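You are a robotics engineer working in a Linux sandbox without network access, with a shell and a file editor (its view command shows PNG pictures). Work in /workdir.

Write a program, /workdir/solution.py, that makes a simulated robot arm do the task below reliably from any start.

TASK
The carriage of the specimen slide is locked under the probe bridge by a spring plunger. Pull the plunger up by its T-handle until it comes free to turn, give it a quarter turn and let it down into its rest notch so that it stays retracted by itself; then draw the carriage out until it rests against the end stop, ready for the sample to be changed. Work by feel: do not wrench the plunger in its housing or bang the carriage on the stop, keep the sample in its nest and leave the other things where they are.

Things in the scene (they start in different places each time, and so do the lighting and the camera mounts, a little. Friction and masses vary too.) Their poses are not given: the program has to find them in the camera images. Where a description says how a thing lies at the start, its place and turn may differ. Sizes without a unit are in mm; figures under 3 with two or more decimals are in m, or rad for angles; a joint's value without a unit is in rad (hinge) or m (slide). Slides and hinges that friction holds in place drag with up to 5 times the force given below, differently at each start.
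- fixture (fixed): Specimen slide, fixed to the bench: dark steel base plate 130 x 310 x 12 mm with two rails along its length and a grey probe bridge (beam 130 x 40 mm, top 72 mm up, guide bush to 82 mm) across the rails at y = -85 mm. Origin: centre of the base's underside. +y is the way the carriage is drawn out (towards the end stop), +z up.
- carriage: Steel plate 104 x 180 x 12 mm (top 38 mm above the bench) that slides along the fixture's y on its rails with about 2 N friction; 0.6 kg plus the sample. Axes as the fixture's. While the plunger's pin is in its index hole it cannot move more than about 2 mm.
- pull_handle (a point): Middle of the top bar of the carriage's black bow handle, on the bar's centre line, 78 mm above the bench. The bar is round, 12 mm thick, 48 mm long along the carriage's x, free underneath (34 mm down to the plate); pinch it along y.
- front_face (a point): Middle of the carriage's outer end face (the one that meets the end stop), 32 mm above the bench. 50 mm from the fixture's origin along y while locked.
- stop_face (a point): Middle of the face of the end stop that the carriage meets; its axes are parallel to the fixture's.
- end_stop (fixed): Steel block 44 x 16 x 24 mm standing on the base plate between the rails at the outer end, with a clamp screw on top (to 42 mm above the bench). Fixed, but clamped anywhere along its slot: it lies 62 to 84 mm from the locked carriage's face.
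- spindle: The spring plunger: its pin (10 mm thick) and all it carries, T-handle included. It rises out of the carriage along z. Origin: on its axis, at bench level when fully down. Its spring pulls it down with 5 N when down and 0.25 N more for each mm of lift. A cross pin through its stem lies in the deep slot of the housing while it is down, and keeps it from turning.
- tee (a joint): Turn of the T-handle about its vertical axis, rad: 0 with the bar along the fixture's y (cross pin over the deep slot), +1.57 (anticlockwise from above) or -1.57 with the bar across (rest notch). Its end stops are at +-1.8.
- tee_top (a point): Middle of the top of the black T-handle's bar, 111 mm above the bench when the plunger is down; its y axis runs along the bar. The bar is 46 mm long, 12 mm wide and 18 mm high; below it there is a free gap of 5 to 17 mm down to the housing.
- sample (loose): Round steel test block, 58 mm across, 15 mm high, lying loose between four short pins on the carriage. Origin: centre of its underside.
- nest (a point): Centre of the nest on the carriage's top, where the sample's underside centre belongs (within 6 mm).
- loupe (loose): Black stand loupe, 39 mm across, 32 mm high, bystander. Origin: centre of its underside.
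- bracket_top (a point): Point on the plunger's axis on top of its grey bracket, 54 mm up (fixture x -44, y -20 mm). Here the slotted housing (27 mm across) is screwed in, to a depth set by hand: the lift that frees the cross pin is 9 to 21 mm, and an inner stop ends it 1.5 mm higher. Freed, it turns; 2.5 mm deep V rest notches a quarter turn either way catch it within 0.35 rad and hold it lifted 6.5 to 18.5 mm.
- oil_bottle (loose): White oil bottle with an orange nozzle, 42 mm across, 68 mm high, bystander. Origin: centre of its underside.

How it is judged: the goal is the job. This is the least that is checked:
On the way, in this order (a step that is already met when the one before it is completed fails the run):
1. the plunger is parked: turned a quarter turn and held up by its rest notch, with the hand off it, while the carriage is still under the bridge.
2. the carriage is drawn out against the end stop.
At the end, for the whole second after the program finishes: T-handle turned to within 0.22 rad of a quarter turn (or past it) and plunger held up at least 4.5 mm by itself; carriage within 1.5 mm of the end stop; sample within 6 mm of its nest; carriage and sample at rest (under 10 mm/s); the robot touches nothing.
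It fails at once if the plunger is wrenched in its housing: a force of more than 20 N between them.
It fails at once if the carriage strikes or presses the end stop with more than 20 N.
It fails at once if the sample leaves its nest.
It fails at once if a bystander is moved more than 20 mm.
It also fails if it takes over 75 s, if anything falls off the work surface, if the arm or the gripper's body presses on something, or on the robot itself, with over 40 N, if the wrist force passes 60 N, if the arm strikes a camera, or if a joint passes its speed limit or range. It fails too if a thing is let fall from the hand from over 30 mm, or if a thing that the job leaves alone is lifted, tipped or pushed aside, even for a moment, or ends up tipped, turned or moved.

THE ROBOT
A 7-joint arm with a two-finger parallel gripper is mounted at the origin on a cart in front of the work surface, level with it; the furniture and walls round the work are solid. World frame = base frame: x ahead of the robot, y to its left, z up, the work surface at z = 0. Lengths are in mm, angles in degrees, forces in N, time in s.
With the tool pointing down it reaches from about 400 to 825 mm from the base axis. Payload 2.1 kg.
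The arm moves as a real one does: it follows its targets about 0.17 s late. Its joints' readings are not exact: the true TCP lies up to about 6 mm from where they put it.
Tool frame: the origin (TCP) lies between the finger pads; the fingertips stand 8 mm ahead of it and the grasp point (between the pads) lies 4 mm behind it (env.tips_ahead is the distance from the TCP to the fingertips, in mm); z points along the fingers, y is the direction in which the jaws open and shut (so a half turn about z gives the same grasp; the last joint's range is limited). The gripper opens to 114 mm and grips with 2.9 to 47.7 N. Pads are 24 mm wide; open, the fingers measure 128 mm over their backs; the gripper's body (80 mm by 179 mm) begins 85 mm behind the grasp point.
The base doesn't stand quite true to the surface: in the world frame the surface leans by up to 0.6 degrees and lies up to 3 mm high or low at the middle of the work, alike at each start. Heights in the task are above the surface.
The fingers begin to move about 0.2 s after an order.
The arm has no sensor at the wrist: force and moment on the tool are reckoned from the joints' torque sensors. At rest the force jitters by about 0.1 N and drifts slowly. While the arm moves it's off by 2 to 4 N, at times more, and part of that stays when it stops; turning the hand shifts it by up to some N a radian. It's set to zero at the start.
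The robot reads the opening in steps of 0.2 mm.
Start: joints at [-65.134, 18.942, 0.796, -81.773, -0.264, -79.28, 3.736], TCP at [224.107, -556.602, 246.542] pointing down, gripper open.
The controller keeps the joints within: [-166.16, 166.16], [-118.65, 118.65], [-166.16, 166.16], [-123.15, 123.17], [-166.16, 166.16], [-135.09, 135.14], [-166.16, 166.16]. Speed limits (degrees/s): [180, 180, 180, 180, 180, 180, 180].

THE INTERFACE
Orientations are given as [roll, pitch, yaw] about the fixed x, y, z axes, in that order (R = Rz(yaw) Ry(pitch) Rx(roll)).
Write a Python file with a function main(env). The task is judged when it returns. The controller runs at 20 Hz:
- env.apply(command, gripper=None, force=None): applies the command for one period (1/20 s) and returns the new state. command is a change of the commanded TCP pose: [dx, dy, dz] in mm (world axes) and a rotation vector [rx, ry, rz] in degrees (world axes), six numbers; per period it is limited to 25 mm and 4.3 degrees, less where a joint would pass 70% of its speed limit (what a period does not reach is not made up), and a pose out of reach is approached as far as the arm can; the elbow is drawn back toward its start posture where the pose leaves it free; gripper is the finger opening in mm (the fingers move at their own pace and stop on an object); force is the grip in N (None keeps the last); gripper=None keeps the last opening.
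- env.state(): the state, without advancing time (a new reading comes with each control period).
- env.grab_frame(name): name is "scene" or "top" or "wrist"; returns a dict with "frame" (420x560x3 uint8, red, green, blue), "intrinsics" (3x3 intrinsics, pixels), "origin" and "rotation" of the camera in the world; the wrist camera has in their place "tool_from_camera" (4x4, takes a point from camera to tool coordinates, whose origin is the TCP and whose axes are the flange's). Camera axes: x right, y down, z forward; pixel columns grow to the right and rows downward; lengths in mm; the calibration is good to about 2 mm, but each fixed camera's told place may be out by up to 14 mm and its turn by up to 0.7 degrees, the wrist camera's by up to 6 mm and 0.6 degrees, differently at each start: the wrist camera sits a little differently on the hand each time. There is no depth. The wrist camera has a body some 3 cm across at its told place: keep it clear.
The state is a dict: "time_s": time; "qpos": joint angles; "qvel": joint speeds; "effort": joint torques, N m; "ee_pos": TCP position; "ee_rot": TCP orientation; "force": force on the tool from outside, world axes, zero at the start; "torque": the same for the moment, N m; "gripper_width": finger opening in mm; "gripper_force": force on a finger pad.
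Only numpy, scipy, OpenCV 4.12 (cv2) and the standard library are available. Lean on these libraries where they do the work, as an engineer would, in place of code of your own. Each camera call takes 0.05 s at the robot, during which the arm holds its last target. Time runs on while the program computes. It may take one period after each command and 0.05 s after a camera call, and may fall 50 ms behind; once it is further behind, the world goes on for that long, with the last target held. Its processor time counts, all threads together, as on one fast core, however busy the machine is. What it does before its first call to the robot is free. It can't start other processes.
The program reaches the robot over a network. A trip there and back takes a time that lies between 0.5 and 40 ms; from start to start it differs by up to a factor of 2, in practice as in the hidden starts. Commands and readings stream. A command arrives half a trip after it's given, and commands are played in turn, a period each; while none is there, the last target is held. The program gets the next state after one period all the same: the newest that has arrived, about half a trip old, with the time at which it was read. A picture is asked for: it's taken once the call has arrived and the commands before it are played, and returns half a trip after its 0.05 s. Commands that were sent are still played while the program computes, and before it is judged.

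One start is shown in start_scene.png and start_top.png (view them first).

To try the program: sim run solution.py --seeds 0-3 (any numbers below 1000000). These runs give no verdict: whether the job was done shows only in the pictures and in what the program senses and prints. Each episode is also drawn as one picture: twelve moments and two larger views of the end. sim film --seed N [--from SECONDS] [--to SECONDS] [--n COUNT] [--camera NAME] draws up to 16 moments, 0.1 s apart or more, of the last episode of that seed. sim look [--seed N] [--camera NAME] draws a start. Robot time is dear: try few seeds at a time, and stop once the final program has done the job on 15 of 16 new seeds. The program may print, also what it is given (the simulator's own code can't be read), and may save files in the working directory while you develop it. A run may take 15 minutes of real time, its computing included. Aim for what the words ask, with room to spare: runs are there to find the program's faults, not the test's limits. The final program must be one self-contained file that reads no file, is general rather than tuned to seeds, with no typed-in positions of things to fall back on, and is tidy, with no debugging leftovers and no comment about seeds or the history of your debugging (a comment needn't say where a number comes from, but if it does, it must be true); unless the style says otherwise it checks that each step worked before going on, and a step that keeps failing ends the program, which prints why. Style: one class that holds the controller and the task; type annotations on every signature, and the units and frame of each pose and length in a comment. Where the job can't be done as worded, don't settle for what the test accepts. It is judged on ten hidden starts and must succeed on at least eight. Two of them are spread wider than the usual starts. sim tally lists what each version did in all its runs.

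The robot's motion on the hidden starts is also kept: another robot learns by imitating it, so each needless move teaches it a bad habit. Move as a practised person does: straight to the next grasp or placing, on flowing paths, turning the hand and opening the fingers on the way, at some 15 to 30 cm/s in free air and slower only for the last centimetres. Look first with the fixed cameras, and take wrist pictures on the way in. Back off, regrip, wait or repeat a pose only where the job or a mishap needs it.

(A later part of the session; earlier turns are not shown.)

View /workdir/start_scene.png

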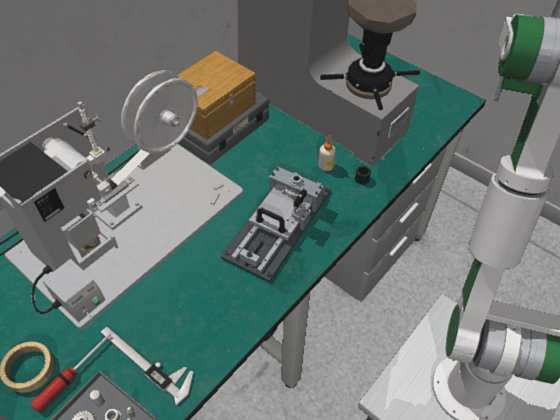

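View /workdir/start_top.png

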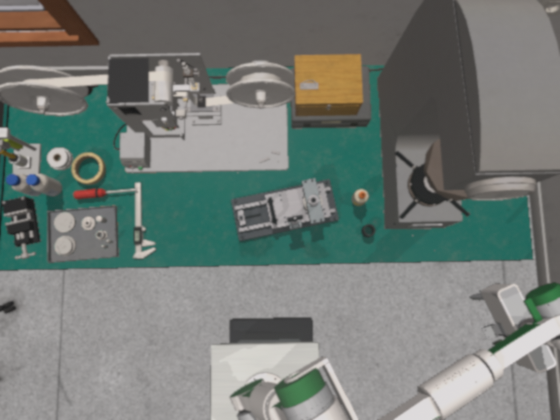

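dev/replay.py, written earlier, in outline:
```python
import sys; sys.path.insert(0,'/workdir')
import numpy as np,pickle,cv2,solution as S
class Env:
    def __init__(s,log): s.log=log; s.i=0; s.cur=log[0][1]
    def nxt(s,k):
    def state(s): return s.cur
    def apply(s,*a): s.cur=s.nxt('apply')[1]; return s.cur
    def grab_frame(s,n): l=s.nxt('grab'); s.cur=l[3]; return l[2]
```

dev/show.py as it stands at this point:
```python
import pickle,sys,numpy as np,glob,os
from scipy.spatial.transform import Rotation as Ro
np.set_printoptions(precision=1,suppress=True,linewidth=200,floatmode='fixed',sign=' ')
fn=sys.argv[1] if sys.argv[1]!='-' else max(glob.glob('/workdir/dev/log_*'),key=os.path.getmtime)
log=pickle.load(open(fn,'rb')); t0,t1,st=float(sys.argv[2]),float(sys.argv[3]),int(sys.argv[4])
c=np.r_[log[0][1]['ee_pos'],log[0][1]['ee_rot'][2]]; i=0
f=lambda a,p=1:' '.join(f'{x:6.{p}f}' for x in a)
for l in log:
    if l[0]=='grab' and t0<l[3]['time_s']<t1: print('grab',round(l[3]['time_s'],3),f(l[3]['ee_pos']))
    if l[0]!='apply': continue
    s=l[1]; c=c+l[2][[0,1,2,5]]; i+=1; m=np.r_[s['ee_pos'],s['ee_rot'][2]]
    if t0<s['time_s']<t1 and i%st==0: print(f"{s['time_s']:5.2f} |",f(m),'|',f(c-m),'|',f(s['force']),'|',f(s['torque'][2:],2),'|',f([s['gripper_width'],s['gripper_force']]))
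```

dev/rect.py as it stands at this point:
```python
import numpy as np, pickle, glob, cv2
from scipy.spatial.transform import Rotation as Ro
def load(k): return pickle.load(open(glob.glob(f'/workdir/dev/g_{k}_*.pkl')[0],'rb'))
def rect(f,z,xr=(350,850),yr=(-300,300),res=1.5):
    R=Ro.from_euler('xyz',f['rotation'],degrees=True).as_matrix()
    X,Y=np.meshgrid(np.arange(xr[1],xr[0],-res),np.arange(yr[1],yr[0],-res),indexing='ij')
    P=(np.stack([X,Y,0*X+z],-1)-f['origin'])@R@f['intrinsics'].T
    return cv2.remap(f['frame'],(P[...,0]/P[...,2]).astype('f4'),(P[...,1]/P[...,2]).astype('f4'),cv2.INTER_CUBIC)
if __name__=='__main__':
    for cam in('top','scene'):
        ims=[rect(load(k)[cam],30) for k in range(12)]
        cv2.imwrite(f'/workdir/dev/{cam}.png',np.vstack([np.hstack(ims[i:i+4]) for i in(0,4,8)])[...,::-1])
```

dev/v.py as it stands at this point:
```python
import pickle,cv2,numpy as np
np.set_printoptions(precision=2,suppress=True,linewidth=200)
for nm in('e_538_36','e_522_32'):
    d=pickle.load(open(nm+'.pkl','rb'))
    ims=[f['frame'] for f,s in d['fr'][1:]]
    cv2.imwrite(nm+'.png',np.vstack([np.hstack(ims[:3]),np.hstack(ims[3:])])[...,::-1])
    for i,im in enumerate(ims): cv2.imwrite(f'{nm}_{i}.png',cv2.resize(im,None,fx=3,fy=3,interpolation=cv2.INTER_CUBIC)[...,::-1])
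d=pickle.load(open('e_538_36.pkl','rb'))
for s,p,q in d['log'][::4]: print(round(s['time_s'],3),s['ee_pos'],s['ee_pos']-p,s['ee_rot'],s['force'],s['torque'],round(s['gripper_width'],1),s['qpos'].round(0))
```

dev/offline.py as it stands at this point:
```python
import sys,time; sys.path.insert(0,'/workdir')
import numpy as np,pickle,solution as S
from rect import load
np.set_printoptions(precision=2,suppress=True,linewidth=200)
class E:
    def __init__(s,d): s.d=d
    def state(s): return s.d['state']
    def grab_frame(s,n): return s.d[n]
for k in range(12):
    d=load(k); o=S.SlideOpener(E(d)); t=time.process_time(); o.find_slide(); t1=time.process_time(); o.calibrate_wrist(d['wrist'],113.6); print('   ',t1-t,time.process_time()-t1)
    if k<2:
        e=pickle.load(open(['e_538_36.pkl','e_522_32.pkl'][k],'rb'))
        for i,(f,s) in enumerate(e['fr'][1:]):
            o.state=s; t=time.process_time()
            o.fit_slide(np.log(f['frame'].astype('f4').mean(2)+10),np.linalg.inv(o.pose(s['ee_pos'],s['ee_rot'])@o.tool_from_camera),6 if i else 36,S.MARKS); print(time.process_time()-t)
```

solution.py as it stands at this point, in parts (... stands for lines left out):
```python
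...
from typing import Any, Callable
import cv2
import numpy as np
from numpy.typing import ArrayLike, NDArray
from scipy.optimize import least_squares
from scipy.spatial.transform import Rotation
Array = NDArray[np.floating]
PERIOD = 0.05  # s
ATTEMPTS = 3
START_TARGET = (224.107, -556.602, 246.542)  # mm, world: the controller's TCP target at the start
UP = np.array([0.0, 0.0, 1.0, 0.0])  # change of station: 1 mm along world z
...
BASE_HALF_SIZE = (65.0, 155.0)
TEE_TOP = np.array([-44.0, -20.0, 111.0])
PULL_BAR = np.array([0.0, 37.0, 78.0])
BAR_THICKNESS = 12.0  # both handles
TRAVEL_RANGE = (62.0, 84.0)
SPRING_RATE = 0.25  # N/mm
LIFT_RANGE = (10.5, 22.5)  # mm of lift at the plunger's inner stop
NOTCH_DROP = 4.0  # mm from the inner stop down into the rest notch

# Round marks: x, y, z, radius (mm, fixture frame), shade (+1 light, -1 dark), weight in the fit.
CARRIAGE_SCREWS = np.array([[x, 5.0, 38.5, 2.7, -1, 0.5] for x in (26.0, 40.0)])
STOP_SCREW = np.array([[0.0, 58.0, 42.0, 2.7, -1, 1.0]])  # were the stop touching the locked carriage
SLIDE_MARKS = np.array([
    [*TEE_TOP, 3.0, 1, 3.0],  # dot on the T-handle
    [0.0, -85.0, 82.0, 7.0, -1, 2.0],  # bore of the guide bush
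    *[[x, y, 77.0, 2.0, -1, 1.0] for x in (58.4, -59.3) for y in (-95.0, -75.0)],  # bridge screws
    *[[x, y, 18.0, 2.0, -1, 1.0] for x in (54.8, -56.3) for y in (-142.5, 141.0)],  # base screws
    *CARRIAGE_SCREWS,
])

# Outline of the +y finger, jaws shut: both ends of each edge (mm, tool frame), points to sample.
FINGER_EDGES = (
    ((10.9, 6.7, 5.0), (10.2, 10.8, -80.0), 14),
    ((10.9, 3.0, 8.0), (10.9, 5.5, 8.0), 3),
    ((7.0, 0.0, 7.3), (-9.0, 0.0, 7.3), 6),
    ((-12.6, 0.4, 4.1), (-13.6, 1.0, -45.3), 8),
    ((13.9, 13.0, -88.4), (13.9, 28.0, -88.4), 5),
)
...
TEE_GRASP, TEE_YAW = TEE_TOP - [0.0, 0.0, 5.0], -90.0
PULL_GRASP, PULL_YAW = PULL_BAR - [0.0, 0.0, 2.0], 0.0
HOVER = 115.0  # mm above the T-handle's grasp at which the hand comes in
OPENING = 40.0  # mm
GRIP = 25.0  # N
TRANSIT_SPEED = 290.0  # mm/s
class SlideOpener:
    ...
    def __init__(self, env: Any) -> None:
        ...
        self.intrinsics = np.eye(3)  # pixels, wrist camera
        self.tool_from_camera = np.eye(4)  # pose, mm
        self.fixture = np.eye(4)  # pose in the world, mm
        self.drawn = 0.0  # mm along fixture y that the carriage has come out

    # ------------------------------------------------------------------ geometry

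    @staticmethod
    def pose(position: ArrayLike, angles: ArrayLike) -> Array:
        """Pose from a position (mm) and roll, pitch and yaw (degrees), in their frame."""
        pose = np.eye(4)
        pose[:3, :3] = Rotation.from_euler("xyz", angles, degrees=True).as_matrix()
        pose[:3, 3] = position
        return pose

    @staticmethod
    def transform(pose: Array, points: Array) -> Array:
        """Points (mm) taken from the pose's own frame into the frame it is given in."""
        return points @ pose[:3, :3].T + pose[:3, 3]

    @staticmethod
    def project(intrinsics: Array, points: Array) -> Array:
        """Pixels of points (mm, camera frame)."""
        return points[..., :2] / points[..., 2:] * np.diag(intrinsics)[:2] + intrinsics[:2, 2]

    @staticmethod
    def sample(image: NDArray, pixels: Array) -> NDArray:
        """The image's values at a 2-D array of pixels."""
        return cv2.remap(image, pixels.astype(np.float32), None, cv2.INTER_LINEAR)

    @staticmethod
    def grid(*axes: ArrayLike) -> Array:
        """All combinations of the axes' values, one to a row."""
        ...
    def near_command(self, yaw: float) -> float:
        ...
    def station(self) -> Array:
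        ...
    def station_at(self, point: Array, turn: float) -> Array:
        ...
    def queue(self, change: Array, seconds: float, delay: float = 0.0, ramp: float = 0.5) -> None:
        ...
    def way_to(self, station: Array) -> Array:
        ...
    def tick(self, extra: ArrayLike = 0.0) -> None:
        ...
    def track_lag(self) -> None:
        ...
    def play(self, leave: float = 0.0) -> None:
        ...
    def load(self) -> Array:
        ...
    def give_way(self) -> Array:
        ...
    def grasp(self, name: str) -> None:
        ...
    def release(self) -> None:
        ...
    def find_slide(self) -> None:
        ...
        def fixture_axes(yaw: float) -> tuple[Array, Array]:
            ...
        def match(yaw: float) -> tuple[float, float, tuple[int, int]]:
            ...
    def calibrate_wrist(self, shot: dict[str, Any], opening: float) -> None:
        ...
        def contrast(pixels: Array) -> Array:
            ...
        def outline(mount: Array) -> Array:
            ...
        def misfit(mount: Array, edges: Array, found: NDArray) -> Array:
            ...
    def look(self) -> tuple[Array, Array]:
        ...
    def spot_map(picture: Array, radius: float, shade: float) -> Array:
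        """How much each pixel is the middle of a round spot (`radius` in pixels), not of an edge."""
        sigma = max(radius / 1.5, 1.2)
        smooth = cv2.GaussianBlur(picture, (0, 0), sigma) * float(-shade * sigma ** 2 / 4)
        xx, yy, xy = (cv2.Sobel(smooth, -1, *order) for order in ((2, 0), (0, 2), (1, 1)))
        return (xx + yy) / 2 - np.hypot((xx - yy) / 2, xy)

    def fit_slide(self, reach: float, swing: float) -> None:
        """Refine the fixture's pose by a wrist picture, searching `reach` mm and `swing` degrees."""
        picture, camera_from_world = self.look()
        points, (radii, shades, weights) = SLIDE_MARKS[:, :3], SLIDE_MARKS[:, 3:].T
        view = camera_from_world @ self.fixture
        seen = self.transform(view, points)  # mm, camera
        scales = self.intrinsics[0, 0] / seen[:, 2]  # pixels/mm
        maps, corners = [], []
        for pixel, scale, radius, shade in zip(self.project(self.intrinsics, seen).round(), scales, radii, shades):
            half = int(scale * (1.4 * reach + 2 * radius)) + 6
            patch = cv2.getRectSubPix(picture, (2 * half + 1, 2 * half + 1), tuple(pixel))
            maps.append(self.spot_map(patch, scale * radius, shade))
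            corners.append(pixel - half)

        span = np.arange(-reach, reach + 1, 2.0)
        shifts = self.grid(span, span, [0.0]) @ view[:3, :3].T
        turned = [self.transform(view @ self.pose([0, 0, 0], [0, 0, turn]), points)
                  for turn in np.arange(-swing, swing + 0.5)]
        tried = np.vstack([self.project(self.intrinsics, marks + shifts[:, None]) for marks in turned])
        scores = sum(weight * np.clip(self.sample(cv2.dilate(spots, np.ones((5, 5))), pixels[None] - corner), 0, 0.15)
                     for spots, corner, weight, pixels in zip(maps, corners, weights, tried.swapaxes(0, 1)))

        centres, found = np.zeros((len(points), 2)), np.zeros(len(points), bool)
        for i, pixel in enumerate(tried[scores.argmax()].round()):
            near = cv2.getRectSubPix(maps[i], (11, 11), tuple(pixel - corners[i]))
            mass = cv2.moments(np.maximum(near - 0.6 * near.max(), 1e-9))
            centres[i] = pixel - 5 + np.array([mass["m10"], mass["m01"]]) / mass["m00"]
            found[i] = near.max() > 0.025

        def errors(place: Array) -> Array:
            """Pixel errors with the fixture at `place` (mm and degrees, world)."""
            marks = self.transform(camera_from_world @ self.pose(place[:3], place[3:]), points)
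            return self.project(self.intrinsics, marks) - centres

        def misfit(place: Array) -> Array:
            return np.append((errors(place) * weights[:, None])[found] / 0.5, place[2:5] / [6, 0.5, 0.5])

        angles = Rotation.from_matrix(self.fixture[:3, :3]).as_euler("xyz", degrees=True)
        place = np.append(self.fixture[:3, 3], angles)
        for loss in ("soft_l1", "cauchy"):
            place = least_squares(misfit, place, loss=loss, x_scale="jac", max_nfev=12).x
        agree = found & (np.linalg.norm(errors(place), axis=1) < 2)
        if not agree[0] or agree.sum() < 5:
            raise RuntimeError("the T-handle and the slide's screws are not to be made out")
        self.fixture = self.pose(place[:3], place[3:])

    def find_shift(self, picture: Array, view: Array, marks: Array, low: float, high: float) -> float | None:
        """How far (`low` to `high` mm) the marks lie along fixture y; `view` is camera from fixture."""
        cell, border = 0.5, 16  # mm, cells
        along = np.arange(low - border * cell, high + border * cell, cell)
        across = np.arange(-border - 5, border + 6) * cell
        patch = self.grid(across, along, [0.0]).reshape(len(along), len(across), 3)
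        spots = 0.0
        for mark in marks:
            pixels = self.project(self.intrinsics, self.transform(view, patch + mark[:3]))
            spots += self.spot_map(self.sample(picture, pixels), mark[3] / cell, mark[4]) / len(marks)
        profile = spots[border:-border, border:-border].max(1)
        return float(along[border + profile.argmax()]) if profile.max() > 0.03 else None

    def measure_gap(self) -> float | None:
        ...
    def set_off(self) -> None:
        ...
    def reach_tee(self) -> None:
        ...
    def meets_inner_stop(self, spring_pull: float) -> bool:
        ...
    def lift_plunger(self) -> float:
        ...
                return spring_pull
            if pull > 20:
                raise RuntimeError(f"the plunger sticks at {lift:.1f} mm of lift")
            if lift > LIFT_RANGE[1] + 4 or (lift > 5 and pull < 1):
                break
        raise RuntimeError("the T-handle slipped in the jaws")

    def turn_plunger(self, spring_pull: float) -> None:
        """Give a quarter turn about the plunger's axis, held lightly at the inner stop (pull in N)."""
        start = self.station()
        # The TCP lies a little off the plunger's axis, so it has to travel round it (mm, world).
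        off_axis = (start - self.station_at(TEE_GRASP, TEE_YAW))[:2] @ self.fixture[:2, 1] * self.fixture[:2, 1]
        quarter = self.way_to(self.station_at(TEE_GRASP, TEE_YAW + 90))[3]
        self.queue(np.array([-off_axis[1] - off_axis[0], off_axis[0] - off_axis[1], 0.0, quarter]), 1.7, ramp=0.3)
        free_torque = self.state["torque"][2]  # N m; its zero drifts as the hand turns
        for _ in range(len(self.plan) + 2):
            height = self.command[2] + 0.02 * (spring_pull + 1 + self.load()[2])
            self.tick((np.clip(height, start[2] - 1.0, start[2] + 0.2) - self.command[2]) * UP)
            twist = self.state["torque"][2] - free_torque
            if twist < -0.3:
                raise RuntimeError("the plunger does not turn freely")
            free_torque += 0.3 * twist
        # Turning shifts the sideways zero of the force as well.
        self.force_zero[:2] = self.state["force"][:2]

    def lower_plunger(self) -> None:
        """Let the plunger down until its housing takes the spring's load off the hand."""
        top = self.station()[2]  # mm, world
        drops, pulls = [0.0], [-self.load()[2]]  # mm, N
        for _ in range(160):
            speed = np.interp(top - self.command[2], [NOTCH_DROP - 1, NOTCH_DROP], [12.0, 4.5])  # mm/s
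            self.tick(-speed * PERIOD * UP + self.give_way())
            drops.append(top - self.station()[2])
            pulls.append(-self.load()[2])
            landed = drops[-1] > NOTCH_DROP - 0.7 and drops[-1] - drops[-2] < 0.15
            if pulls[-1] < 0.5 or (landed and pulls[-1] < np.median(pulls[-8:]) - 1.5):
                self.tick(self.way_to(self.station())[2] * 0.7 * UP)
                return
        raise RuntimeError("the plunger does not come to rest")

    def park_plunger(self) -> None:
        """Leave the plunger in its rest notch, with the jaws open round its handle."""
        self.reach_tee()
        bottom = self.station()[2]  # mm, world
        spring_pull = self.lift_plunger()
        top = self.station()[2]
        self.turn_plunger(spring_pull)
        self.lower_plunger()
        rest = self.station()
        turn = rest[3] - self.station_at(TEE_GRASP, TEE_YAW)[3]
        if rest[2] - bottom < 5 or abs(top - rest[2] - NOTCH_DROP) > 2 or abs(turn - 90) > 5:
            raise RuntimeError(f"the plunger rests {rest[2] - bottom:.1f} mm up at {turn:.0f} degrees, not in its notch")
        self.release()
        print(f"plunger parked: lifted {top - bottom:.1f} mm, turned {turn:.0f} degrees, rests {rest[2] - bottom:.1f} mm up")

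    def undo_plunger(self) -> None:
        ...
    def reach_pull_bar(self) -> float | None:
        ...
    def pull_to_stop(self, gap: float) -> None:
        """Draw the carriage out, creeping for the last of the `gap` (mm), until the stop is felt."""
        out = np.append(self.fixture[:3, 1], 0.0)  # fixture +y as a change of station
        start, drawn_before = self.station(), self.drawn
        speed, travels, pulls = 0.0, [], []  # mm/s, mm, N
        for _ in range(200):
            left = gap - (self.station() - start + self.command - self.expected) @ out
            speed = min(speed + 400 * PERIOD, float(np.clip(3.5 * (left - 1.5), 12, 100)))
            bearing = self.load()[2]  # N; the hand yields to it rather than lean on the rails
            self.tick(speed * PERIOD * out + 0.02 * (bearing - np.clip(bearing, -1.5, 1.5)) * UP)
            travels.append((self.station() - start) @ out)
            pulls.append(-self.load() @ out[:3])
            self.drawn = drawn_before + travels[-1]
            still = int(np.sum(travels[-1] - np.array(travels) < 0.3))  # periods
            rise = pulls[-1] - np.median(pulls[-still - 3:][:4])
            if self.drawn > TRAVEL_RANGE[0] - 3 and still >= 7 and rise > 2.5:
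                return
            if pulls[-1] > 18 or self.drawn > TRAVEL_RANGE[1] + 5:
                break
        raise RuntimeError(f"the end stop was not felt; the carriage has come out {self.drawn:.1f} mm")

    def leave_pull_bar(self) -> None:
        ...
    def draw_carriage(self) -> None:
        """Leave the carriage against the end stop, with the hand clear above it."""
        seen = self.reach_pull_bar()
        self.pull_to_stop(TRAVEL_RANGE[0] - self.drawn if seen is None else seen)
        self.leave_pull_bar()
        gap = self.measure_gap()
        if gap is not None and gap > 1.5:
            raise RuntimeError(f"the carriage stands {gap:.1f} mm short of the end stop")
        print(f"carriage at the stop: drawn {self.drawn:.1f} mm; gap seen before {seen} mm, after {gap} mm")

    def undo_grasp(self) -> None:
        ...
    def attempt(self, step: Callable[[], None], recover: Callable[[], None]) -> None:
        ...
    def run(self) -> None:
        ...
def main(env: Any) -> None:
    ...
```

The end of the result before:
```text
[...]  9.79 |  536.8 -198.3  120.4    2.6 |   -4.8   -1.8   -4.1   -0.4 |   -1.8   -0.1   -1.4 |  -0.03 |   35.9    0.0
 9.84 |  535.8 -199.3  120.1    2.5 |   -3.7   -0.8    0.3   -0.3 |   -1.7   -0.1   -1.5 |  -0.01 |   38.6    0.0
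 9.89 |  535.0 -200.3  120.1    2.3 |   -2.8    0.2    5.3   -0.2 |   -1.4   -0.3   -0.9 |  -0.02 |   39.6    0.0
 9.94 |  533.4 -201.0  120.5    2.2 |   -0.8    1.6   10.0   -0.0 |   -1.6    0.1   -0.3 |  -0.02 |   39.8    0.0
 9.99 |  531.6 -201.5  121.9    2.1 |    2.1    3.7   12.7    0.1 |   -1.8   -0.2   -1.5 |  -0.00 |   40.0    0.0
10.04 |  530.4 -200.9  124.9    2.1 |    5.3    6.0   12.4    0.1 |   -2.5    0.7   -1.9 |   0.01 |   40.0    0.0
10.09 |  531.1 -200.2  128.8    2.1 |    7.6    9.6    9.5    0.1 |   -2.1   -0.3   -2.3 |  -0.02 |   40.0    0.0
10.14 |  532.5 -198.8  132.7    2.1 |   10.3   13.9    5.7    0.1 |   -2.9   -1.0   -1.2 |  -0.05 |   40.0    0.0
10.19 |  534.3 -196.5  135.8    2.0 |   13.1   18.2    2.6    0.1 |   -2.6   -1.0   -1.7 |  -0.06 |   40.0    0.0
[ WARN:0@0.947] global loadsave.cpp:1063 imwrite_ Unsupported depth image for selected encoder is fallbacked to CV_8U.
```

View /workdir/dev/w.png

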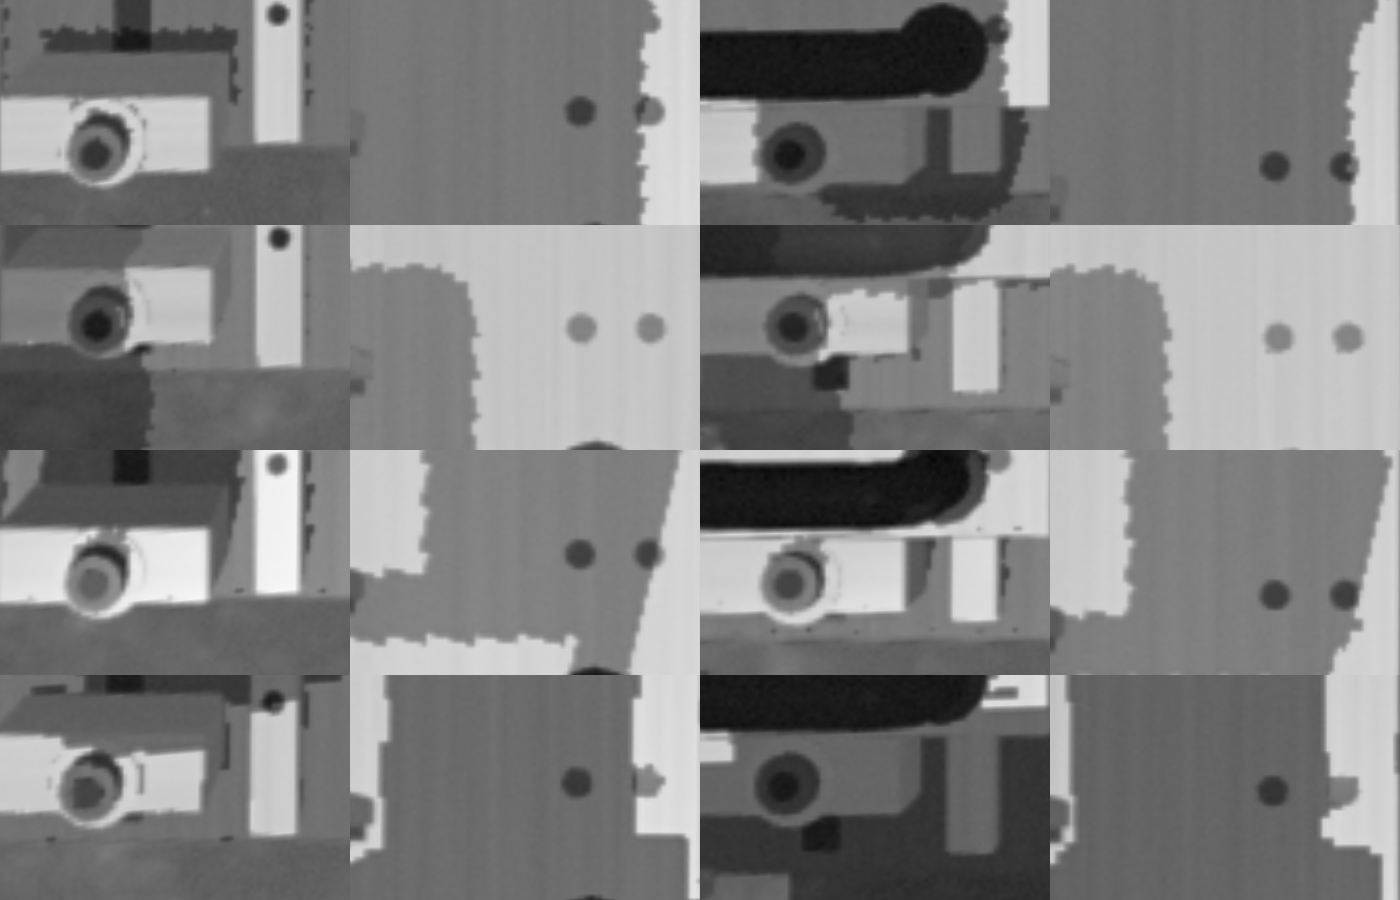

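```bash
cd /workdir; python3 - <<'E'
s=open('solution.py').read()
s=s.replace("STOP_SCREW = np.array([[0.0, 58.0, 42.0, 2.7, -1, 1.0]])  # were the stop touching the locked carriage",
"STOP_SCREW = np.array([  # socket and head, as if the stop touched the locked carriage\n    [0.0, 58.0, 42.0, 2.7, -1, 1.0],\n    [0.0, 58.0, 40.0, 6.5, -1, 1.0],\n])")
s=s.replace("cell, border = 0.5, 16  # mm, cells","cell, border = 0.5, 28  # mm, cells")
s=s.replace("""        spots = 0.0
""","""        agreement = 0.0
""").replace("            spots += self.spot_map(self.sample(picture, pixels), mark[3] / cell, mark[4]) / len(marks)\n","""            spots = self.spot_map(self.sample(picture, pixels), mark[3] / cell, mark[4])
            agreement += np.sqrt(np.maximum(spots, 0)) / len(marks)
""").replace("profile = spots[border","profile = agreement[border").replace("profile.max() > 0.03","profile.max() > 0.15")
open('solution.py','w').write(s)
E
cd dev; cat > gap.py <<'E'
from replay import *
import glob
for fn in sys.argv[1:] or sorted(glob.glob('log_*')):
    o,out=gaps(fn); log=pickle.load(open(fn,'rb')); A=[l[1] for l in log if l[0]=='apply']; G=np.array([s['gripper_force'] for s in A])>20
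    a=np.flatnonzero(G[1:]&~G[:-1])[-1]+1; b=np.flatnonzero(G)[-1]; d=(A[b]['ee_pos']-A[a]['ee_pos'])@o.fixture[:3,1]; r=[]
    for (p,v),c in zip(out[2:4],(0,d)):
        cs,st=o.find_shift(p,v,S.CARRIAGE_SCREWS,c-8,c+8),o.find_shift(p,v,S.STOP_SCREW,58,88)
        r.append((cs and round(cs-c,1),st,None if cs is None or st is None else round(st-cs-(d-c),1)))
    print(fn,round(d,1),out[0]-out[1],r)
E
python3 gap.py; python3 show.py log_3464_13847.pkl 4.3 10.5 1 | awk 'NR<16||NR>44'
```

```text
log_3398_14226.pkl 78.3 [ 0.26 -0.25 -1.12  0.  ] [(1.0, 72.0, np.float64(-7.3)), (np.float64(0.5), 79.0, np.float64(0.2))]
log_3464_13847.pkl 71.8 [-0.24 -1.01  2.35  0.39] [(0.5, 72.5, np.float64(0.2)), (np.float64(0.5), 72.5, np.float64(0.2))]
log_3541_14157.pkl 71.7 [ 0.54 -1.49  2.18 -0.02] [(1.5, 76.0, np.float64(2.8)), (np.float64(1.5), 74.5, np.float64(1.3))]
log_3565_13955.pkl 82.0 [ 0.07 -0.5   0.23  0.07] [(2.0, 83.0, np.float64(-1.0)), (np.float64(1.5), 83.5, np.float64(0.0))]
 4.31 |  496.4  -16.0  106.0  -75.1 |    0.9   -1.9   -3.5   -0.2 |   -0.4    0.4    0.2 |  -0.05 |   40.0    0.0
 4.36 |  496.3  -16.1  105.5  -75.1 |    1.1   -1.7   -3.0   -0.2 |   -1.0    0.9   -0.2 |  -0.09 |   39.6    0.0
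 4.41 |  496.0  -16.5  105.1  -75.2 |    1.4   -1.4   -2.7   -0.1 |   -1.1    0.6    0.1 |  -0.09 |   35.5    0.0
 4.46 |  495.6  -16.9  104.8  -75.2 |    1.7   -1.0   -2.4   -0.1 |   -0.9   -0.1    0.0 |  -0.07 |   29.6    0.0
 4.51 |  495.3  -17.3  104.5  -75.3 |    2.1   -0.6   -2.1   -0.0 |   -0.5   -0.3   -0.4 |  -0.05 |   23.3    0.0
 4.56 |  494.9  -17.6  104.3  -75.3 |    2.4   -0.3   -1.8   -0.0 |   -0.5    0.5   -0.5 |  -0.04 |   16.5    0.0
 4.61 |  496.0  -17.5  104.1  -75.4 |    1.3   -0.4   -1.7    0.1 |    0.6    0.4   -0.3 |  -0.13 |   11.8   25.0
 4.66 |  495.7  -17.4  104.1  -75.4 |    1.7   -0.5   -0.8    0.0 |   -1.7    0.0    1.9 |  -0.14 |   11.8   25.0
 4.71 |  495.9  -17.3  104.1  -75.3 |    1.5   -0.5   -0.1    0.0 |   -0.3    0.1   -0.5 |  -0.10 |   11.8   25.0
 4.76 |  495.8  -17.4  104.2  -75.3 |    1.6   -0.5    0.7    0.0 |    0.2    0.6   -2.3 |  -0.09 |   11.8   25.0
 4.81 |  495.7  -17.4  104.2  -75.3 |    1.7   -0.5    1.4    0.0 |    0.8    0.8   -4.6 |  -0.06 |   11.8   25.0
 4.86 |  495.7  -17.4  104.4  -75.3 |    1.8   -0.4    2.1    0.0 |    1.7    0.5   -6.2 |  -0.04 |   11.8   25.0
 4.91 |  495.7  -17.4  105.1  -75.3 |    1.9   -0.4    2.2    0.0 |    1.2    0.4   -6.3 |  -0.08 |   11.8   25.0
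 4.96 |  495.7  -17.4  105.8  -75.3 |    2.0   -0.4    2.2    0.0 |    1.3   -0.0   -7.1 |  -0.05 |   11.8   25.0
 5.01 |  495.8  -17.4  106.6  -75.3 |    2.0   -0.4    2.3    0.0 |    1.3    0.1   -7.3 |  -0.05 |   11.8   25.0
 6.51 |  496.4  -17.5  119.1  -75.4 |    1.9    0.0   -1.1    0.1 |   -2.3    1.9  -10.7 |  -0.11 |   11.8   25.0
 6.56 |  496.4  -17.5  119.4  -75.4 |    1.8    0.1   -1.1    0.1 |   -2.1    2.3  -10.9 |  -0.09 |   11.8   25.0
 6.61 |  496.4  -17.5  119.7  -75.4 |    1.8    0.1   -1.2    0.1 |   -2.2    2.2  -11.1 |  -0.07 |   11.8   25.0
 6.66 |  496.4  -17.5  120.0  -75.4 |    1.8    0.2   -1.2    0.1 |   -2.2    2.4  -10.9 |  -0.07 |   11.8   25.0
 6.71 |  496.4  -17.5  120.3  -75.4 |    1.8    0.3   -1.2    0.1 |   -2.6    2.4  -10.7 |  -0.09 |   11.8   25.0
 6.76 |  496.4  -17.5  120.6  -75.4 |    1.7    0.3   -1.2    0.1 |   -2.4    2.0  -10.8 |  -0.07 |   11.8   25.0
 6.81 |  496.4  -17.5  120.9  -75.4 |    1.7    0.4   -1.2    0.1 |   -1.9    2.4  -10.9 |  -0.03 |   11.8   25.0
 6.86 |  496.4  -17.5  121.2  -75.4 |    1.7    0.5   -1.3    0.1 |   -2.0    2.6  -11.1 |  -0.03 |   11.8   25.0
 6.91 |  496.4  -17.4  121.3  -75.4 |    1.7    0.5   -1.1    0.1 |   -1.9    2.0  -12.8 |  -0.03 |   11.8   25.0
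 6.96 |  496.4  -17.4  121.4  -75.4 |    1.7    0.5   -3.3    0.1 |   -1.1    2.2  -14.1 |   0.01 |   11.8   25.0
 7.01 |  496.3  -17.4  121.4  -75.4 |    1.8    0.5   -3.3    0.1 |   -0.5    1.7  -15.2 |   0.02 |   11.8   25.0
 7.06 |  496.3  -17.4  121.4  -75.4 |    1.8    0.5   -3.3    0.1 |   -0.2    1.7  -15.8 |   0.03 |   11.8   25.0
 7.11 |  496.3  -17.4  121.4  -75.4 |    1.8    0.5   -3.4    0.1 |   -0.3    1.6  -15.9 |   0.02 |   11.8   25.0
 7.16 |  496.3  -17.4  121.4  -75.4 |    1.8    0.5   -3.5    0.3 |   -0.6    1.4  -16.5 |   0.01 |   11.8   25.0
 7.21 |  496.3  -17.4  121.4  -75.4 |    1.9    0.4   -3.5    0.8 |   -0.8    1.1  -16.3 |  -0.00 |   11.8   25.0
 7.26 |  496.3  -17.3  121.4  -75.3 |    1.8    0.4   -3.6    1.8 |   -0.9    1.2  -16.6 |  -0.02 |   11.8   25.0
 7.31 |  496.2  -17.4  121.4  -75.1 |    1.8    0.4   -3.7    3.1 |   -1.2    1.3  -16.2 |  -0.06 |   11.8   25.0
 7.36 |  496.3  -17.4  121.4  -74.6 |    1.8    0.4   -3.7    4.7 |   -1.6    0.6  -15.1 |  -0.07 |   11.8   25.0
 7.41 |  496.3  -17.4  121.4  -73.8 |    1.8    0.4   -3.7    6.5 |   -1.8    0.7  -14.5 |  -0.07 |   11.8   25.0
 7.46 |  496.3  -17.4  121.4  -72.5 |    1.8    0.4   -3.7    8.5 |   -2.5    1.1  -15.3 |  -0.13 |   11.8   25.0
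 7.51 |  496.3  -17.4  121.4  -70.8 |    1.8    0.4   -3.7   10.3 |   -2.3    1.1  -14.1 |  -0.07 |   11.8   25.0
 7.56 |  496.3  -17.4  121.3  -68.6 |    1.7    0.4   -3.6   11.8 |   -2.0    0.8  -13.4 |  -0.01 |   11.8   25.0
 7.61 |  496.4  -17.4  121.3  -65.9 |    1.6    0.3   -3.6   12.9 |   -2.5    2.0  -13.3 |   0.01 |   11.8   25.0
 7.66 |  496.5  -17.4  121.3  -62.8 |    1.5    0.3   -3.6   13.6 |   -2.7    0.9  -11.4 |   0.08 |   11.8   25.0
 7.71 |  496.6  -17.4  121.2  -59.5 |    1.4    0.3   -3.5   14.1 |   -2.7    2.2   -9.9 |   0.10 |   11.8   25.0
 7.76 |  496.7  -17.5  121.2  -56.0 |    1.3    0.4   -3.4   14.4 |   -2.8    1.9   -9.2 |   0.15 |   11.8   25.0
 7.81 |  496.8  -17.5  121.2  -52.4 |    1.2    0.4   -3.4   14.5 |   -3.5    2.4  -10.8 |   0.13 |   11.8   25.0
 7.86 |  496.8  -17.6  121.3  -48.7 |    1.1    0.4   -3.5   14.6 |   -3.7    2.0  -11.6 |   0.15 |   11.8   25.0
 7.91 |  496.8  -17.6  121.3  -45.0 |    1.1    0.4   -3.4   14.7 |   -4.4    2.6  -11.8 |   0.14 |   11.8   25.0
 7.96 |  496.7  -17.7  121.3  -41.3 |    1.2    0.5   -3.4   14.7 |   -2.7    2.6  -10.8 |   0.27 |   11.8   25.0
 8.01 |  496.7  -17.7  121.3  -37.5 |    1.2    0.5   -3.4   14.8 |   -3.2    3.9  -11.5 |   0.30 |   11.8   25.0
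 8.06 |  496.7  -17.8  121.3  -33.7 |    1.2    0.5   -3.4   14.8 |   -4.2    5.1  -11.3 |   0.32 |   11.8   25.0
 8.11 |  496.7  -17.9  121.3  -30.0 |    1.2    0.6   -3.4   14.8 |   -3.0    4.3  -11.2 |   0.35 |   11.8   25.0
 8.16 |  496.7  -17.9  121.3  -26.2 |    1.2    0.6   -3.4   14.8 |   -2.2    5.5  -11.6 |   0.45 |   11.8   25.0
 8.21 |  496.6  -18.0  121.3  -22.4 |    1.2    0.7   -3.3   14.8 |   -3.2    5.9  -11.9 |   0.46 |   11.8   25.0
 8.26 |  496.6  -18.1  121.3  -18.6 |    1.2    0.7   -3.3   14.8 |   -4.2    4.9  -11.6 |   0.36 |   11.8   25.0
 8.31 |  496.6  -18.2  121.3  -14.8 |    1.2    0.7   -3.3   14.7 |   -3.1    5.4  -11.7 |   0.43 |   11.8   25.0
 8.36 |  496.6  -18.2  121.3  -11.1 |    1.2    0.8   -3.3   14.5 |   -3.8    5.2  -11.6 |   0.41 |   11.8   25.0
 8.41 |  496.6  -18.3  121.3   -7.3 |    1.2    0.8   -3.3   13.9 |   -3.0    7.7  -12.4 |   0.63 |   11.8   25.0
 8.46 |  496.6  -18.3  121.3   -3.6 |    1.2    0.9   -3.3   12.9 |   -3.7    7.2  -11.6 |   0.56 |   11.8   25.0
 8.51 |  496.5  -18.4  121.3   -0.1 |    1.2    0.9   -3.3   11.5 |   -3.3    7.4  -11.5 |   0.59 |   11.8   25.0
 8.56 |  496.6  -18.5  121.3    3.1 |    1.2    1.0   -3.3    9.9 |   -3.5    7.7  -11.7 |   0.62 |   11.8   25.0
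 8.61 |  496.6  -18.5  121.3    5.9 |    1.2    1.0   -3.3    8.0 |   -3.7    9.0  -11.8 |   0.70 |   11.8   25.0
 8.66 |  496.5  -18.6  121.3    8.4 |    1.2    1.1   -3.3    6.1 |   -3.6    8.3  -12.1 |   0.65 |   11.8   25.0
 8.71 |  496.5  -18.6  121.3   10.3 |    1.2    1.1   -3.3    4.4 |   -3.5    8.2  -11.8 |   0.64 |   11.8   25.0
 8.76 |  496.5  -18.6  121.3   11.8 |    1.2    1.1   -3.3    2.9 |   -3.5    9.1  -12.2 |   0.71 |   11.8   25.0
 8.81 |  496.6  -18.6  121.3   12.8 |    1.2    1.1   -3.3    1.9 |   -3.6    9.4  -11.6 |   0.72 |   11.8   25.0
 8.86 |  496.5  -18.7  121.3   13.5 |    1.2    1.2   -3.3    1.2 |   -3.9    9.2  -11.3 |   0.71 |   11.8   25.0
 8.91 |  496.5  -18.7  121.3   13.9 |    1.3    1.2   -3.9    0.8 |   -3.8    8.9  -12.1 |   0.68 |   11.8   25.0
 8.96 |  496.4  -18.7  121.3   14.2 |    1.4    1.1   -4.5    0.5 |   -3.6    9.3  -13.1 |   0.71 |   11.8   25.0
 9.01 |  496.4  -18.6  121.4   14.3 |    1.4    1.1   -5.1    0.4 |   -3.1    9.1  -13.4 |   0.71 |   11.8   25.0
 9.06 |  496.4  -18.6  121.4   14.4 |    1.4    1.1   -5.7    0.3 |   -3.6    9.0  -13.0 |   0.70 |   11.8   25.0
 9.11 |  496.5  -18.7  121.3   14.5 |    1.2    1.1   -6.3    0.2 |   -3.9    8.3  -12.6 |   0.66 |   11.8   25.0
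 9.16 |  496.5  -18.6  121.3   14.5 |    1.3    1.1   -6.6    0.2 |   -4.1    8.4  -11.4 |   0.64 |   11.8   25.0
 9.21 |  496.5  -18.6  121.3   14.5 |    1.2    1.1   -6.8    0.2 |   -4.4    8.6  -10.0 |   0.66 |   11.8   25.0
 9.26 |  496.7  -18.7  121.2   14.5 |    1.0    1.2   -7.0    0.2 |   -4.4    9.0   -9.7 |   0.69 |   11.8   25.0
 9.31 |  496.7  -18.7  120.9   14.5 |    1.1    1.2   -6.9    0.2 |   -4.5    9.4   -9.9 |   0.72 |   11.8   25.0
 9.36 |  496.7  -18.7  120.7   14.5 |    1.1    1.2   -6.9    0.2 |   -4.5    9.1   -9.6 |   0.71 |   11.8   25.0
 9.41 |  496.7  -18.7  120.4   14.5 |    1.1    1.2   -6.8    0.2 |   -4.4    9.3   -9.5 |   0.71 |   11.8   25.0
 9.46 |  496.7  -18.7  120.1   14.5 |    1.1    1.2   -6.8    0.1 |   -4.1    8.8   -9.7 |   0.68 |   11.8   25.0
 9.51 |  496.6  -18.7  119.8   14.5 |    1.1    1.2   -6.7    0.1 |   -4.0    8.8   -9.1 |   0.68 |   11.8   25.0
 9.56 |  496.6  -18.7  119.6   14.5 |    1.1    1.2   -6.7    0.1 |   -3.7    8.9   -8.9 |   0.69 |   11.8   25.0
 9.61 |  496.6  -18.7  119.3   14.5 |    1.1    1.2   -6.6    0.1 |   -3.9    9.2   -8.6 |   0.70 |   11.8   25.0
 9.66 |  496.6  -18.7  119.0   14.5 |    1.1    1.2   -6.6    0.1 |   -3.8    8.9   -8.2 |   0.70 |   11.8   25.0
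 9.71 |  496.6  -18.7  118.8   14.6 |    1.2    1.2   -6.6    0.1 |   -3.4    9.4   -8.3 |   0.72 |   11.8   25.0
 9.76 |  496.6  -18.7  118.5   14.6 |    1.2    1.1   -6.5    0.1 |   -3.7    9.1   -8.0 |   0.71 |   11.8   25.0
 9.81 |  496.6  -18.7  118.3   14.6 |    1.2    1.2   -6.5    0.1 |   -4.1    8.9   -7.9 |   0.69 |   11.8   25.0
 9.86 |  496.6  -18.7  118.0   14.6 |    1.2    1.2   -6.5    0.1 |   -4.0    8.9   -8.1 |   0.67 |   11.8   25.0
 9.91 |  496.5  -18.7  117.8   14.6 |    1.2    1.2   -6.4    0.1 |   -4.3    8.9   -8.1 |   0.70 |   11.8   25.0
 9.96 |  496.5  -18.7  117.5   14.6 |    1.2    1.2   -6.4    0.1 |   -4.1    8.5   -8.2 |   0.66 |   11.8   25.0
10.01 |  496.5  -18.6  117.4   14.6 |    1.2    1.1   -6.5    0.1 |   -4.3    8.8   -6.5 |   0.67 |   11.8   25.0
10.06 |  496.5  -18.5  117.3   14.6 |    1.3    1.0   -3.8    0.1 |   -4.3    8.9   -5.1 |   0.69 |   11.8   25.0
10.11 |  496.5  -18.5  117.3   14.6 |    1.3    1.0   -3.7    0.0 |   -4.3    8.6   -4.5 |   0.67 |   11.8   25.0
10.16 |  496.4  -18.5  117.3   14.6 |    1.3    1.0   -3.7    0.0 |   -3.4    8.3   -5.3 |   0.67 |   11.8   25.0
10.21 |  496.4  -18.5  117.3   14.6 |    1.4    1.0   -3.7    0.0 |   -2.9    8.4   -6.6 |   0.66 |   11.8   25.0
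10.26 |  496.3  -18.5  117.3   14.6 |    1.4    1.0   -3.7    0.1 |   -2.7    8.4   -7.5 |   0.67 |   11.8   25.0
10.31 |  497.3  -18.4  117.5   14.6 |    0.5    0.9   -3.9    0.1 |   -2.2    9.4   -1.8 |   0.71 |   12.4    0.5
10.36 |  502.8  -18.4  120.4   14.8 |   -5.1    0.9   -6.8   -0.1 |    2.0    7.9    0.7 |   0.69 |   16.5    0.0
10.41 |  505.8  -18.0  121.4   14.8 |   -8.1    0.5   -7.7   -0.1 |    1.9    8.0    1.2 |   0.67 |   22.2    0.0
10.46 |  503.8  -17.8  121.2   14.8 |   -6.1    0.2   -6.4   -0.1 |    2.8    9.0    0.7 |   0.75 |   28.8    0.0
```

```bash
cd /workdir; cp solution.py dev/sol_spot.py; python3 - <<'E'
s=open('solution.py').read()
a=s.index("    @staticmethod\n    def spot_map"); b=s.index("    def fit_slide")
s=s[:a]+'''    @staticmethod
    def spot_map(picture: Array, radius: float, shade: float) -> Array:
        """How much (up to 1) of a spot's rim surrounds each pixel, in light or shadow; `radius` in pixels."""
        smooth = cv2.GaussianBlur(picture, (0, 0), 0.7)
        slopes = [cv2.Sobel(smooth, -1, *order, scale=1 / 8) for order in ((1, 0), (0, 1))]
        steepness = cv2.magnitude(*slopes) + 0.03
        offsets = np.meshgrid(*[np.arange(-int(radius) - 2, int(radius) + 3)] * 2)
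        distance = np.hypot(*offsets) + 1e-9
        rim = np.exp(-(distance - radius) ** 2)
        return sum(cv2.filter2D(slope / steepness, -1, -shade * rim * offset / distance / rim.sum())
                   for slope, offset in zip(slopes, offsets))

'''+s[b:]
s=s.replace("np.clip(self.sample(cv2.dilate(spots, np.ones((5, 5))), pixels[None] - corner), 0, 0.15)","self.sample(cv2.dilate(spots, np.ones((5, 5))), pixels[None] - corner)")
s=s.replace("near - 0.6 * near.max()","near - 0.75 * near.max()").replace("near.max() > 0.025","near.max() > 0.35")
s=s.replace("""            spots = self.spot_map(self.sample(picture, pixels), mark[3] / cell, mark[4])
            agreement += np.sqrt(np.maximum(spots, 0)) / len(marks)
""","""            agreement += self.spot_map(self.sample(picture, pixels), mark[3] / cell, mark[4]) / len(marks)
""").replace("profile.max() > 0.15","profile.max() > 0.35").replace("cell, border = 0.5, 28  # mm, cells","cell, border = 0.5, 18  # mm, cells")
open('solution.py','w').write(s)
E
cd dev; cat > rad.py <<'E'
from replay import *
import glob,sol_spot
new=S; import replay; replay.S=sol_spot
R=np.arange(1.5,9,.25); acc={}
for fn in sorted(glob.glob('log_*')):
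    o,out=gaps(fn); log=pickle.load(open(fn,'rb')); gi=[i for i,l in enumerate(log) if l[0]=='grab'][2:]
    e=o.env; o.state=[l[1] for l in log[:gi[1]] if l[0]=='apply'][-1]; e.i=gi[1]; p,c=o.look()
    A=[l[1] for l in log if l[0]=='apply']; G=np.array([s['gripper_force'] for s in A])>20
    a=np.flatnonzero(G[1:]&~G[:-1])[-1]+1; b=np.flatnonzero(G)[-1]; d=(A[b]['ee_pos']-A[a]['ee_pos'])@o.fixture[:3,1]
    items=[(p,c@o.fixture,m) for m in S.SLIDE_MARKS]+[(*out[k],np.array([0,59+d,42,0,-1])) for k in(2,3)]
    for j,(p,v,m) in enumerate(items):
        q=o.transform(v,m[:3]); px=o.project(o.intrinsics,q); patch=cv2.getRectSubPix(p,(61,61),tuple(px))
        acc.setdefault(j,[]).append([new.SlideOpener.spot_map(patch,r*319.4/q[2],m[4])[26:35,26:35].max() for r in R])
np.set_printoptions(linewidth=250)
print('  ',R)
for j,a in acc.items(): print(f'{j:2}',np.mean(a,0))
E
python3 rad.py
```

```text
   [1.5  1.75 2.   2.25 2.5  2.75 3.   3.25 3.5  3.75 4.   4.25 4.5  4.75 5.   5.25 5.5  5.75 6.   6.25 6.5  6.75 7.   7.25 7.5  7.75 8.   8.25 8.5  8.75]
 0 [0.54 0.6  0.71 0.8  0.86 0.89 0.91 0.91 0.91 0.88 0.83 0.74 0.62 0.47 0.37 0.28 0.22 0.21 0.2  0.19 0.18 0.15 0.13 0.12 0.1  0.08 0.06 0.04 0.02 0.  ]
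 1 [0.15 0.15 0.19 0.23 0.25 0.28 0.3  0.33 0.35 0.38 0.4  0.42 0.43 0.44 0.46 0.48 0.5  0.52 0.55 0.57 0.63 0.72 0.8  0.85 0.88 0.89 0.89 0.87 0.84 0.78]
 2 [0.84 0.82 0.76 0.67 0.57 0.66 0.72 0.77 0.78 0.77 0.72 0.65 0.55 0.44 0.35 0.29 0.27 0.25 0.23 0.22 0.21 0.21 0.2  0.19 0.19 0.18 0.18 0.16 0.15 0.13]
 3 [0.84 0.81 0.76 0.69 0.62 0.68 0.74 0.78 0.79 0.77 0.73 0.66 0.58 0.48 0.38 0.3  0.26 0.25 0.23 0.22 0.22 0.21 0.19 0.19 0.19 0.18 0.17 0.16 0.15 0.14]
 4 [0.75 0.76 0.77 0.78 0.79 0.79 0.78 0.77 0.75 0.7  0.63 0.53 0.44 0.38 0.35 0.33 0.31 0.3  0.29 0.27 0.24 0.2  0.17 0.14 0.13 0.11 0.1  0.09 0.08 0.07]
 5 [0.76 0.77 0.78 0.78 0.79 0.79 0.78 0.77 0.75 0.71 0.66 0.58 0.49 0.42 0.37 0.34 0.32 0.3  0.28 0.27 0.24 0.21 0.19 0.17 0.15 0.12 0.11 0.09 0.08 0.07]
 6 [0.83 0.83 0.83 0.8  0.76 0.7  0.62 0.52 0.44 0.51 0.57 0.61 0.63 0.64 0.62 0.6  0.55 0.49 0.42 0.37 0.35 0.34 0.33 0.32 0.32 0.32 0.32 0.31 0.3  0.29]
 7 [0.44 0.44 0.43 0.42 0.4  0.38 0.36 0.34 0.33 0.33 0.32 0.31 0.3  0.29 0.28 0.26 0.24 0.22 0.21 0.2  0.19 0.19 0.19 0.19 0.18 0.17 0.16 0.15 0.15 0.14]
 8 [0.71 0.71 0.7  0.68 0.64 0.57 0.49 0.43 0.44 0.47 0.49 0.5  0.51 0.5  0.47 0.44 0.42 0.4  0.37 0.32 0.27 0.23 0.21 0.2  0.2  0.19 0.19 0.19 0.18 0.17]
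 9 [0.54 0.53 0.52 0.49 0.46 0.43 0.4  0.4  0.4  0.42 0.43 0.44 0.45 0.45 0.45 0.43 0.41 0.39 0.36 0.33 0.29 0.27 0.25 0.24 0.23 0.23 0.23 0.22 0.21 0.2 ]
10 [0.69 0.7  0.71 0.72 0.72 0.7  0.68 0.65 0.59 0.53 0.45 0.38 0.33 0.29 0.27 0.26 0.26 0.26 0.26 0.25 0.24 0.22 0.2  0.18 0.17 0.17 0.16 0.16 0.15 0.14]
11 [0.73 0.75 0.77 0.78 0.78 0.77 0.75 0.72 0.67 0.61 0.54 0.47 0.39 0.33 0.29 0.27 0.26 0.24 0.22 0.21 0.21 0.2  0.19 0.18 0.17 0.15 0.13 0.11 0.08 0.06]
12 [0.72 0.74 0.77 0.8  0.81 0.81 0.81 0.81 0.79 0.75 0.7  0.62 0.64 0.7  0.75 0.78 0.8  0.82 0.82 0.81 0.78 0.72 0.62 0.5  0.35 0.27 0.23 0.19 0.17 0.17]
13 [0.75 0.79 0.81 0.83 0.84 0.84 0.84 0.84 0.82 0.81 0.8  0.78 0.75 0.78 0.8  0.81 0.83 0.84 0.83 0.81 0.78 0.72 0.64 0.53 0.41 0.31 0.27 0.25 0.24 0.24]
```

```bash
cd /workdir; python3 - <<'E'
s=open('solution.py').read()
s=s.replace("38.5, 2.7,","38.5, 2.5,").replace("42.0, 2.7,","42.0, 2.9,").replace("40.0, 6.5,","42.0, 5.8,").replace("*TEE_TOP, 3.0,","*TEE_TOP, 3.2,").replace("82.0, 7.0,","82.0, 8.0,").replace("77.0, 2.0,","77.0, 1.7,").replace("18.0, 2.0,","18.0, 1.9,")
s=s.replace("half = int(scale * (1.4 * reach + 2 * radius)) + 6","half = int(scale * (1.4 * reach + radius)) + 8")
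a=s.index("    def turn_plunger"); b=s.index("    def park_plunger")
s=s[:a]+'''    def turn_plunger(self, spring_pull: float) -> None:
        """Give a quarter turn, holding the plunger lightly at its inner stop (`spring_pull` in N)."""
        top = self.station()[2]  # mm, world
        self.queue(self.way_to(self.station_at(TEE_GRASP, TEE_YAW + 90)) * [0, 0, 0, 1], 1.7, ramp=0.3)
        free_torque = self.state["torque"][2]  # N m; its zero drifts as the hand turns
        for _ in range(len(self.plan) + 2):
            # The sideways force cannot be trusted in a turn, so the target follows the plunger instead.
            follow = 0.15 * (self.station() - self.expected) * [1, 1, 0, 0]
            height = np.clip(self.command[2] + 0.02 * (spring_pull + 1 + self.load()[2]), top - 1.0, top + 0.2)
            self.tick(follow + (height - self.command[2]) * UP)
            twist = self.state["torque"][2] - free_torque
            if twist < -0.45:
                raise RuntimeError("the plunger does not turn freely")
            free_torque += 0.25 * twist
        self.force_zero[:2] = self.state["force"][:2]

    def lower_plunger(self) -> None:
        """Let the plunger down until its housing takes the spring's load off the hand."""
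        top = self.station()[2]  # mm, world
        drops, pulls = [0.0], [-self.load()[2]]  # mm, N
        for _ in range(160):
            speed = np.interp(top - self.command[2], [NOTCH_DROP - 1, NOTCH_DROP], [12.0, 4.5])  # mm/s
            self.tick(-speed * PERIOD * UP + self.give_way())
            drops.append(top - self.station()[2])
            pulls.append(-self.load()[2])
            if drops[-1] - drops[-2] < 0.15 and pulls[-1] < 0.6 * np.median(pulls[-12:]):
                self.tick(self.way_to(self.station())[2] * 0.3 * UP)
                return
        raise RuntimeError("the plunger does not come to rest")

'''+s[b:]
s=s.replace('''            left = gap - (self.station() - start + self.command - self.expected) @ out
            speed = min(speed + 400 * PERIOD, float(np.clip(3.5 * (left - 1.5), 12, 100)))
''','''            ahead = (self.station() - start + self.command - self.expected) @ out  # once the lag is made up
            creeping = max(3.5 * (gap - 1.5 - ahead), 12)
            wary = max(5 * (TRAVEL_RANGE[0] - drawn_before - ahead), 0) + 35  # wherever the stop could be
            speed = min(speed + 400 * PERIOD, creeping, wary, 100)
''')
s=s.replace("gap is not None and gap > 1.5","gap is not None and gap > 2.5")
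open('solution.py','w').write(s)
E
cd dev; python3 gap.py; OMP_NUM_THREADS=1 python3 - <<'E'
import sys,time; sys.path.insert(0,'/workdir')
import numpy as np,pickle,solution as S
from rect import load
np.set_printoptions(precision=2,suppress=True,linewidth=200)
class E:
    def __init__(s,d): s.d=d
    def state(s): return s.d['state']
    def grab_frame(s,n): return s.d[n]
for k in range(2):
    d=load(k); o=S.SlideOpener(E(d)); o.find_slide(); o.calibrate_wrist(d['wrist'],113.6)
    e=pickle.load(open(['e_538_36.pkl','e_522_32.pkl'][k],'rb'))
    for i,(f,s) in enumerate(e['fr'][1:5]):
        o.state=s; o.env=E(dict(state=s,wrist=f)); t=time.process_time()
        o.fit_slide(*((6,0) if i else (40,5))); print(o.station_at(S.TEE_TOP,0),round(time.process_time()-t,3))
E
```

```text
log_3398_14226.pkl 78.3 [ 0.11 -0.49 -0.15  0.03] [(1.0, 78.0, np.float64(-1.3)), (np.float64(0.5), 78.5, np.float64(-0.3))]
log_3464_13847.pkl 71.8 [-0.22 -0.85  1.22  0.13] [(0.5, 71.0, np.float64(-1.3)), (np.float64(0.5), 72.0, np.float64(-0.3))]
log_3541_14157.pkl 71.7 [ 0.77 -0.72 -0.04  0.15] [(1.0, 71.0, np.float64(-1.7)), (np.float64(0.5), 72.0, np.float64(-0.2))]
log_3565_13955.pkl 82.0 [-0.01 -0.44 -0.27  0.05] [(2.0, 82.5, np.float64(-1.5)), (np.float64(1.5), 83.0, np.float64(-0.5))]
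[484.12  30.58 109.34 -17.34] 0.026
[484.56  29.71 108.44 -17.34] 0.012
[485.17  29.27 108.42 -17.44] 0.013
[484.84  29.37 110.7  -17.57] 0.015
[495.62 -18.87 110.62  14.66] 0.024
[495.26 -17.75 109.95  14.76] 0.012
[495.7  -17.91 110.23  14.73] 0.011
[495.73 -17.87 110.64  14.66] 0.013
```

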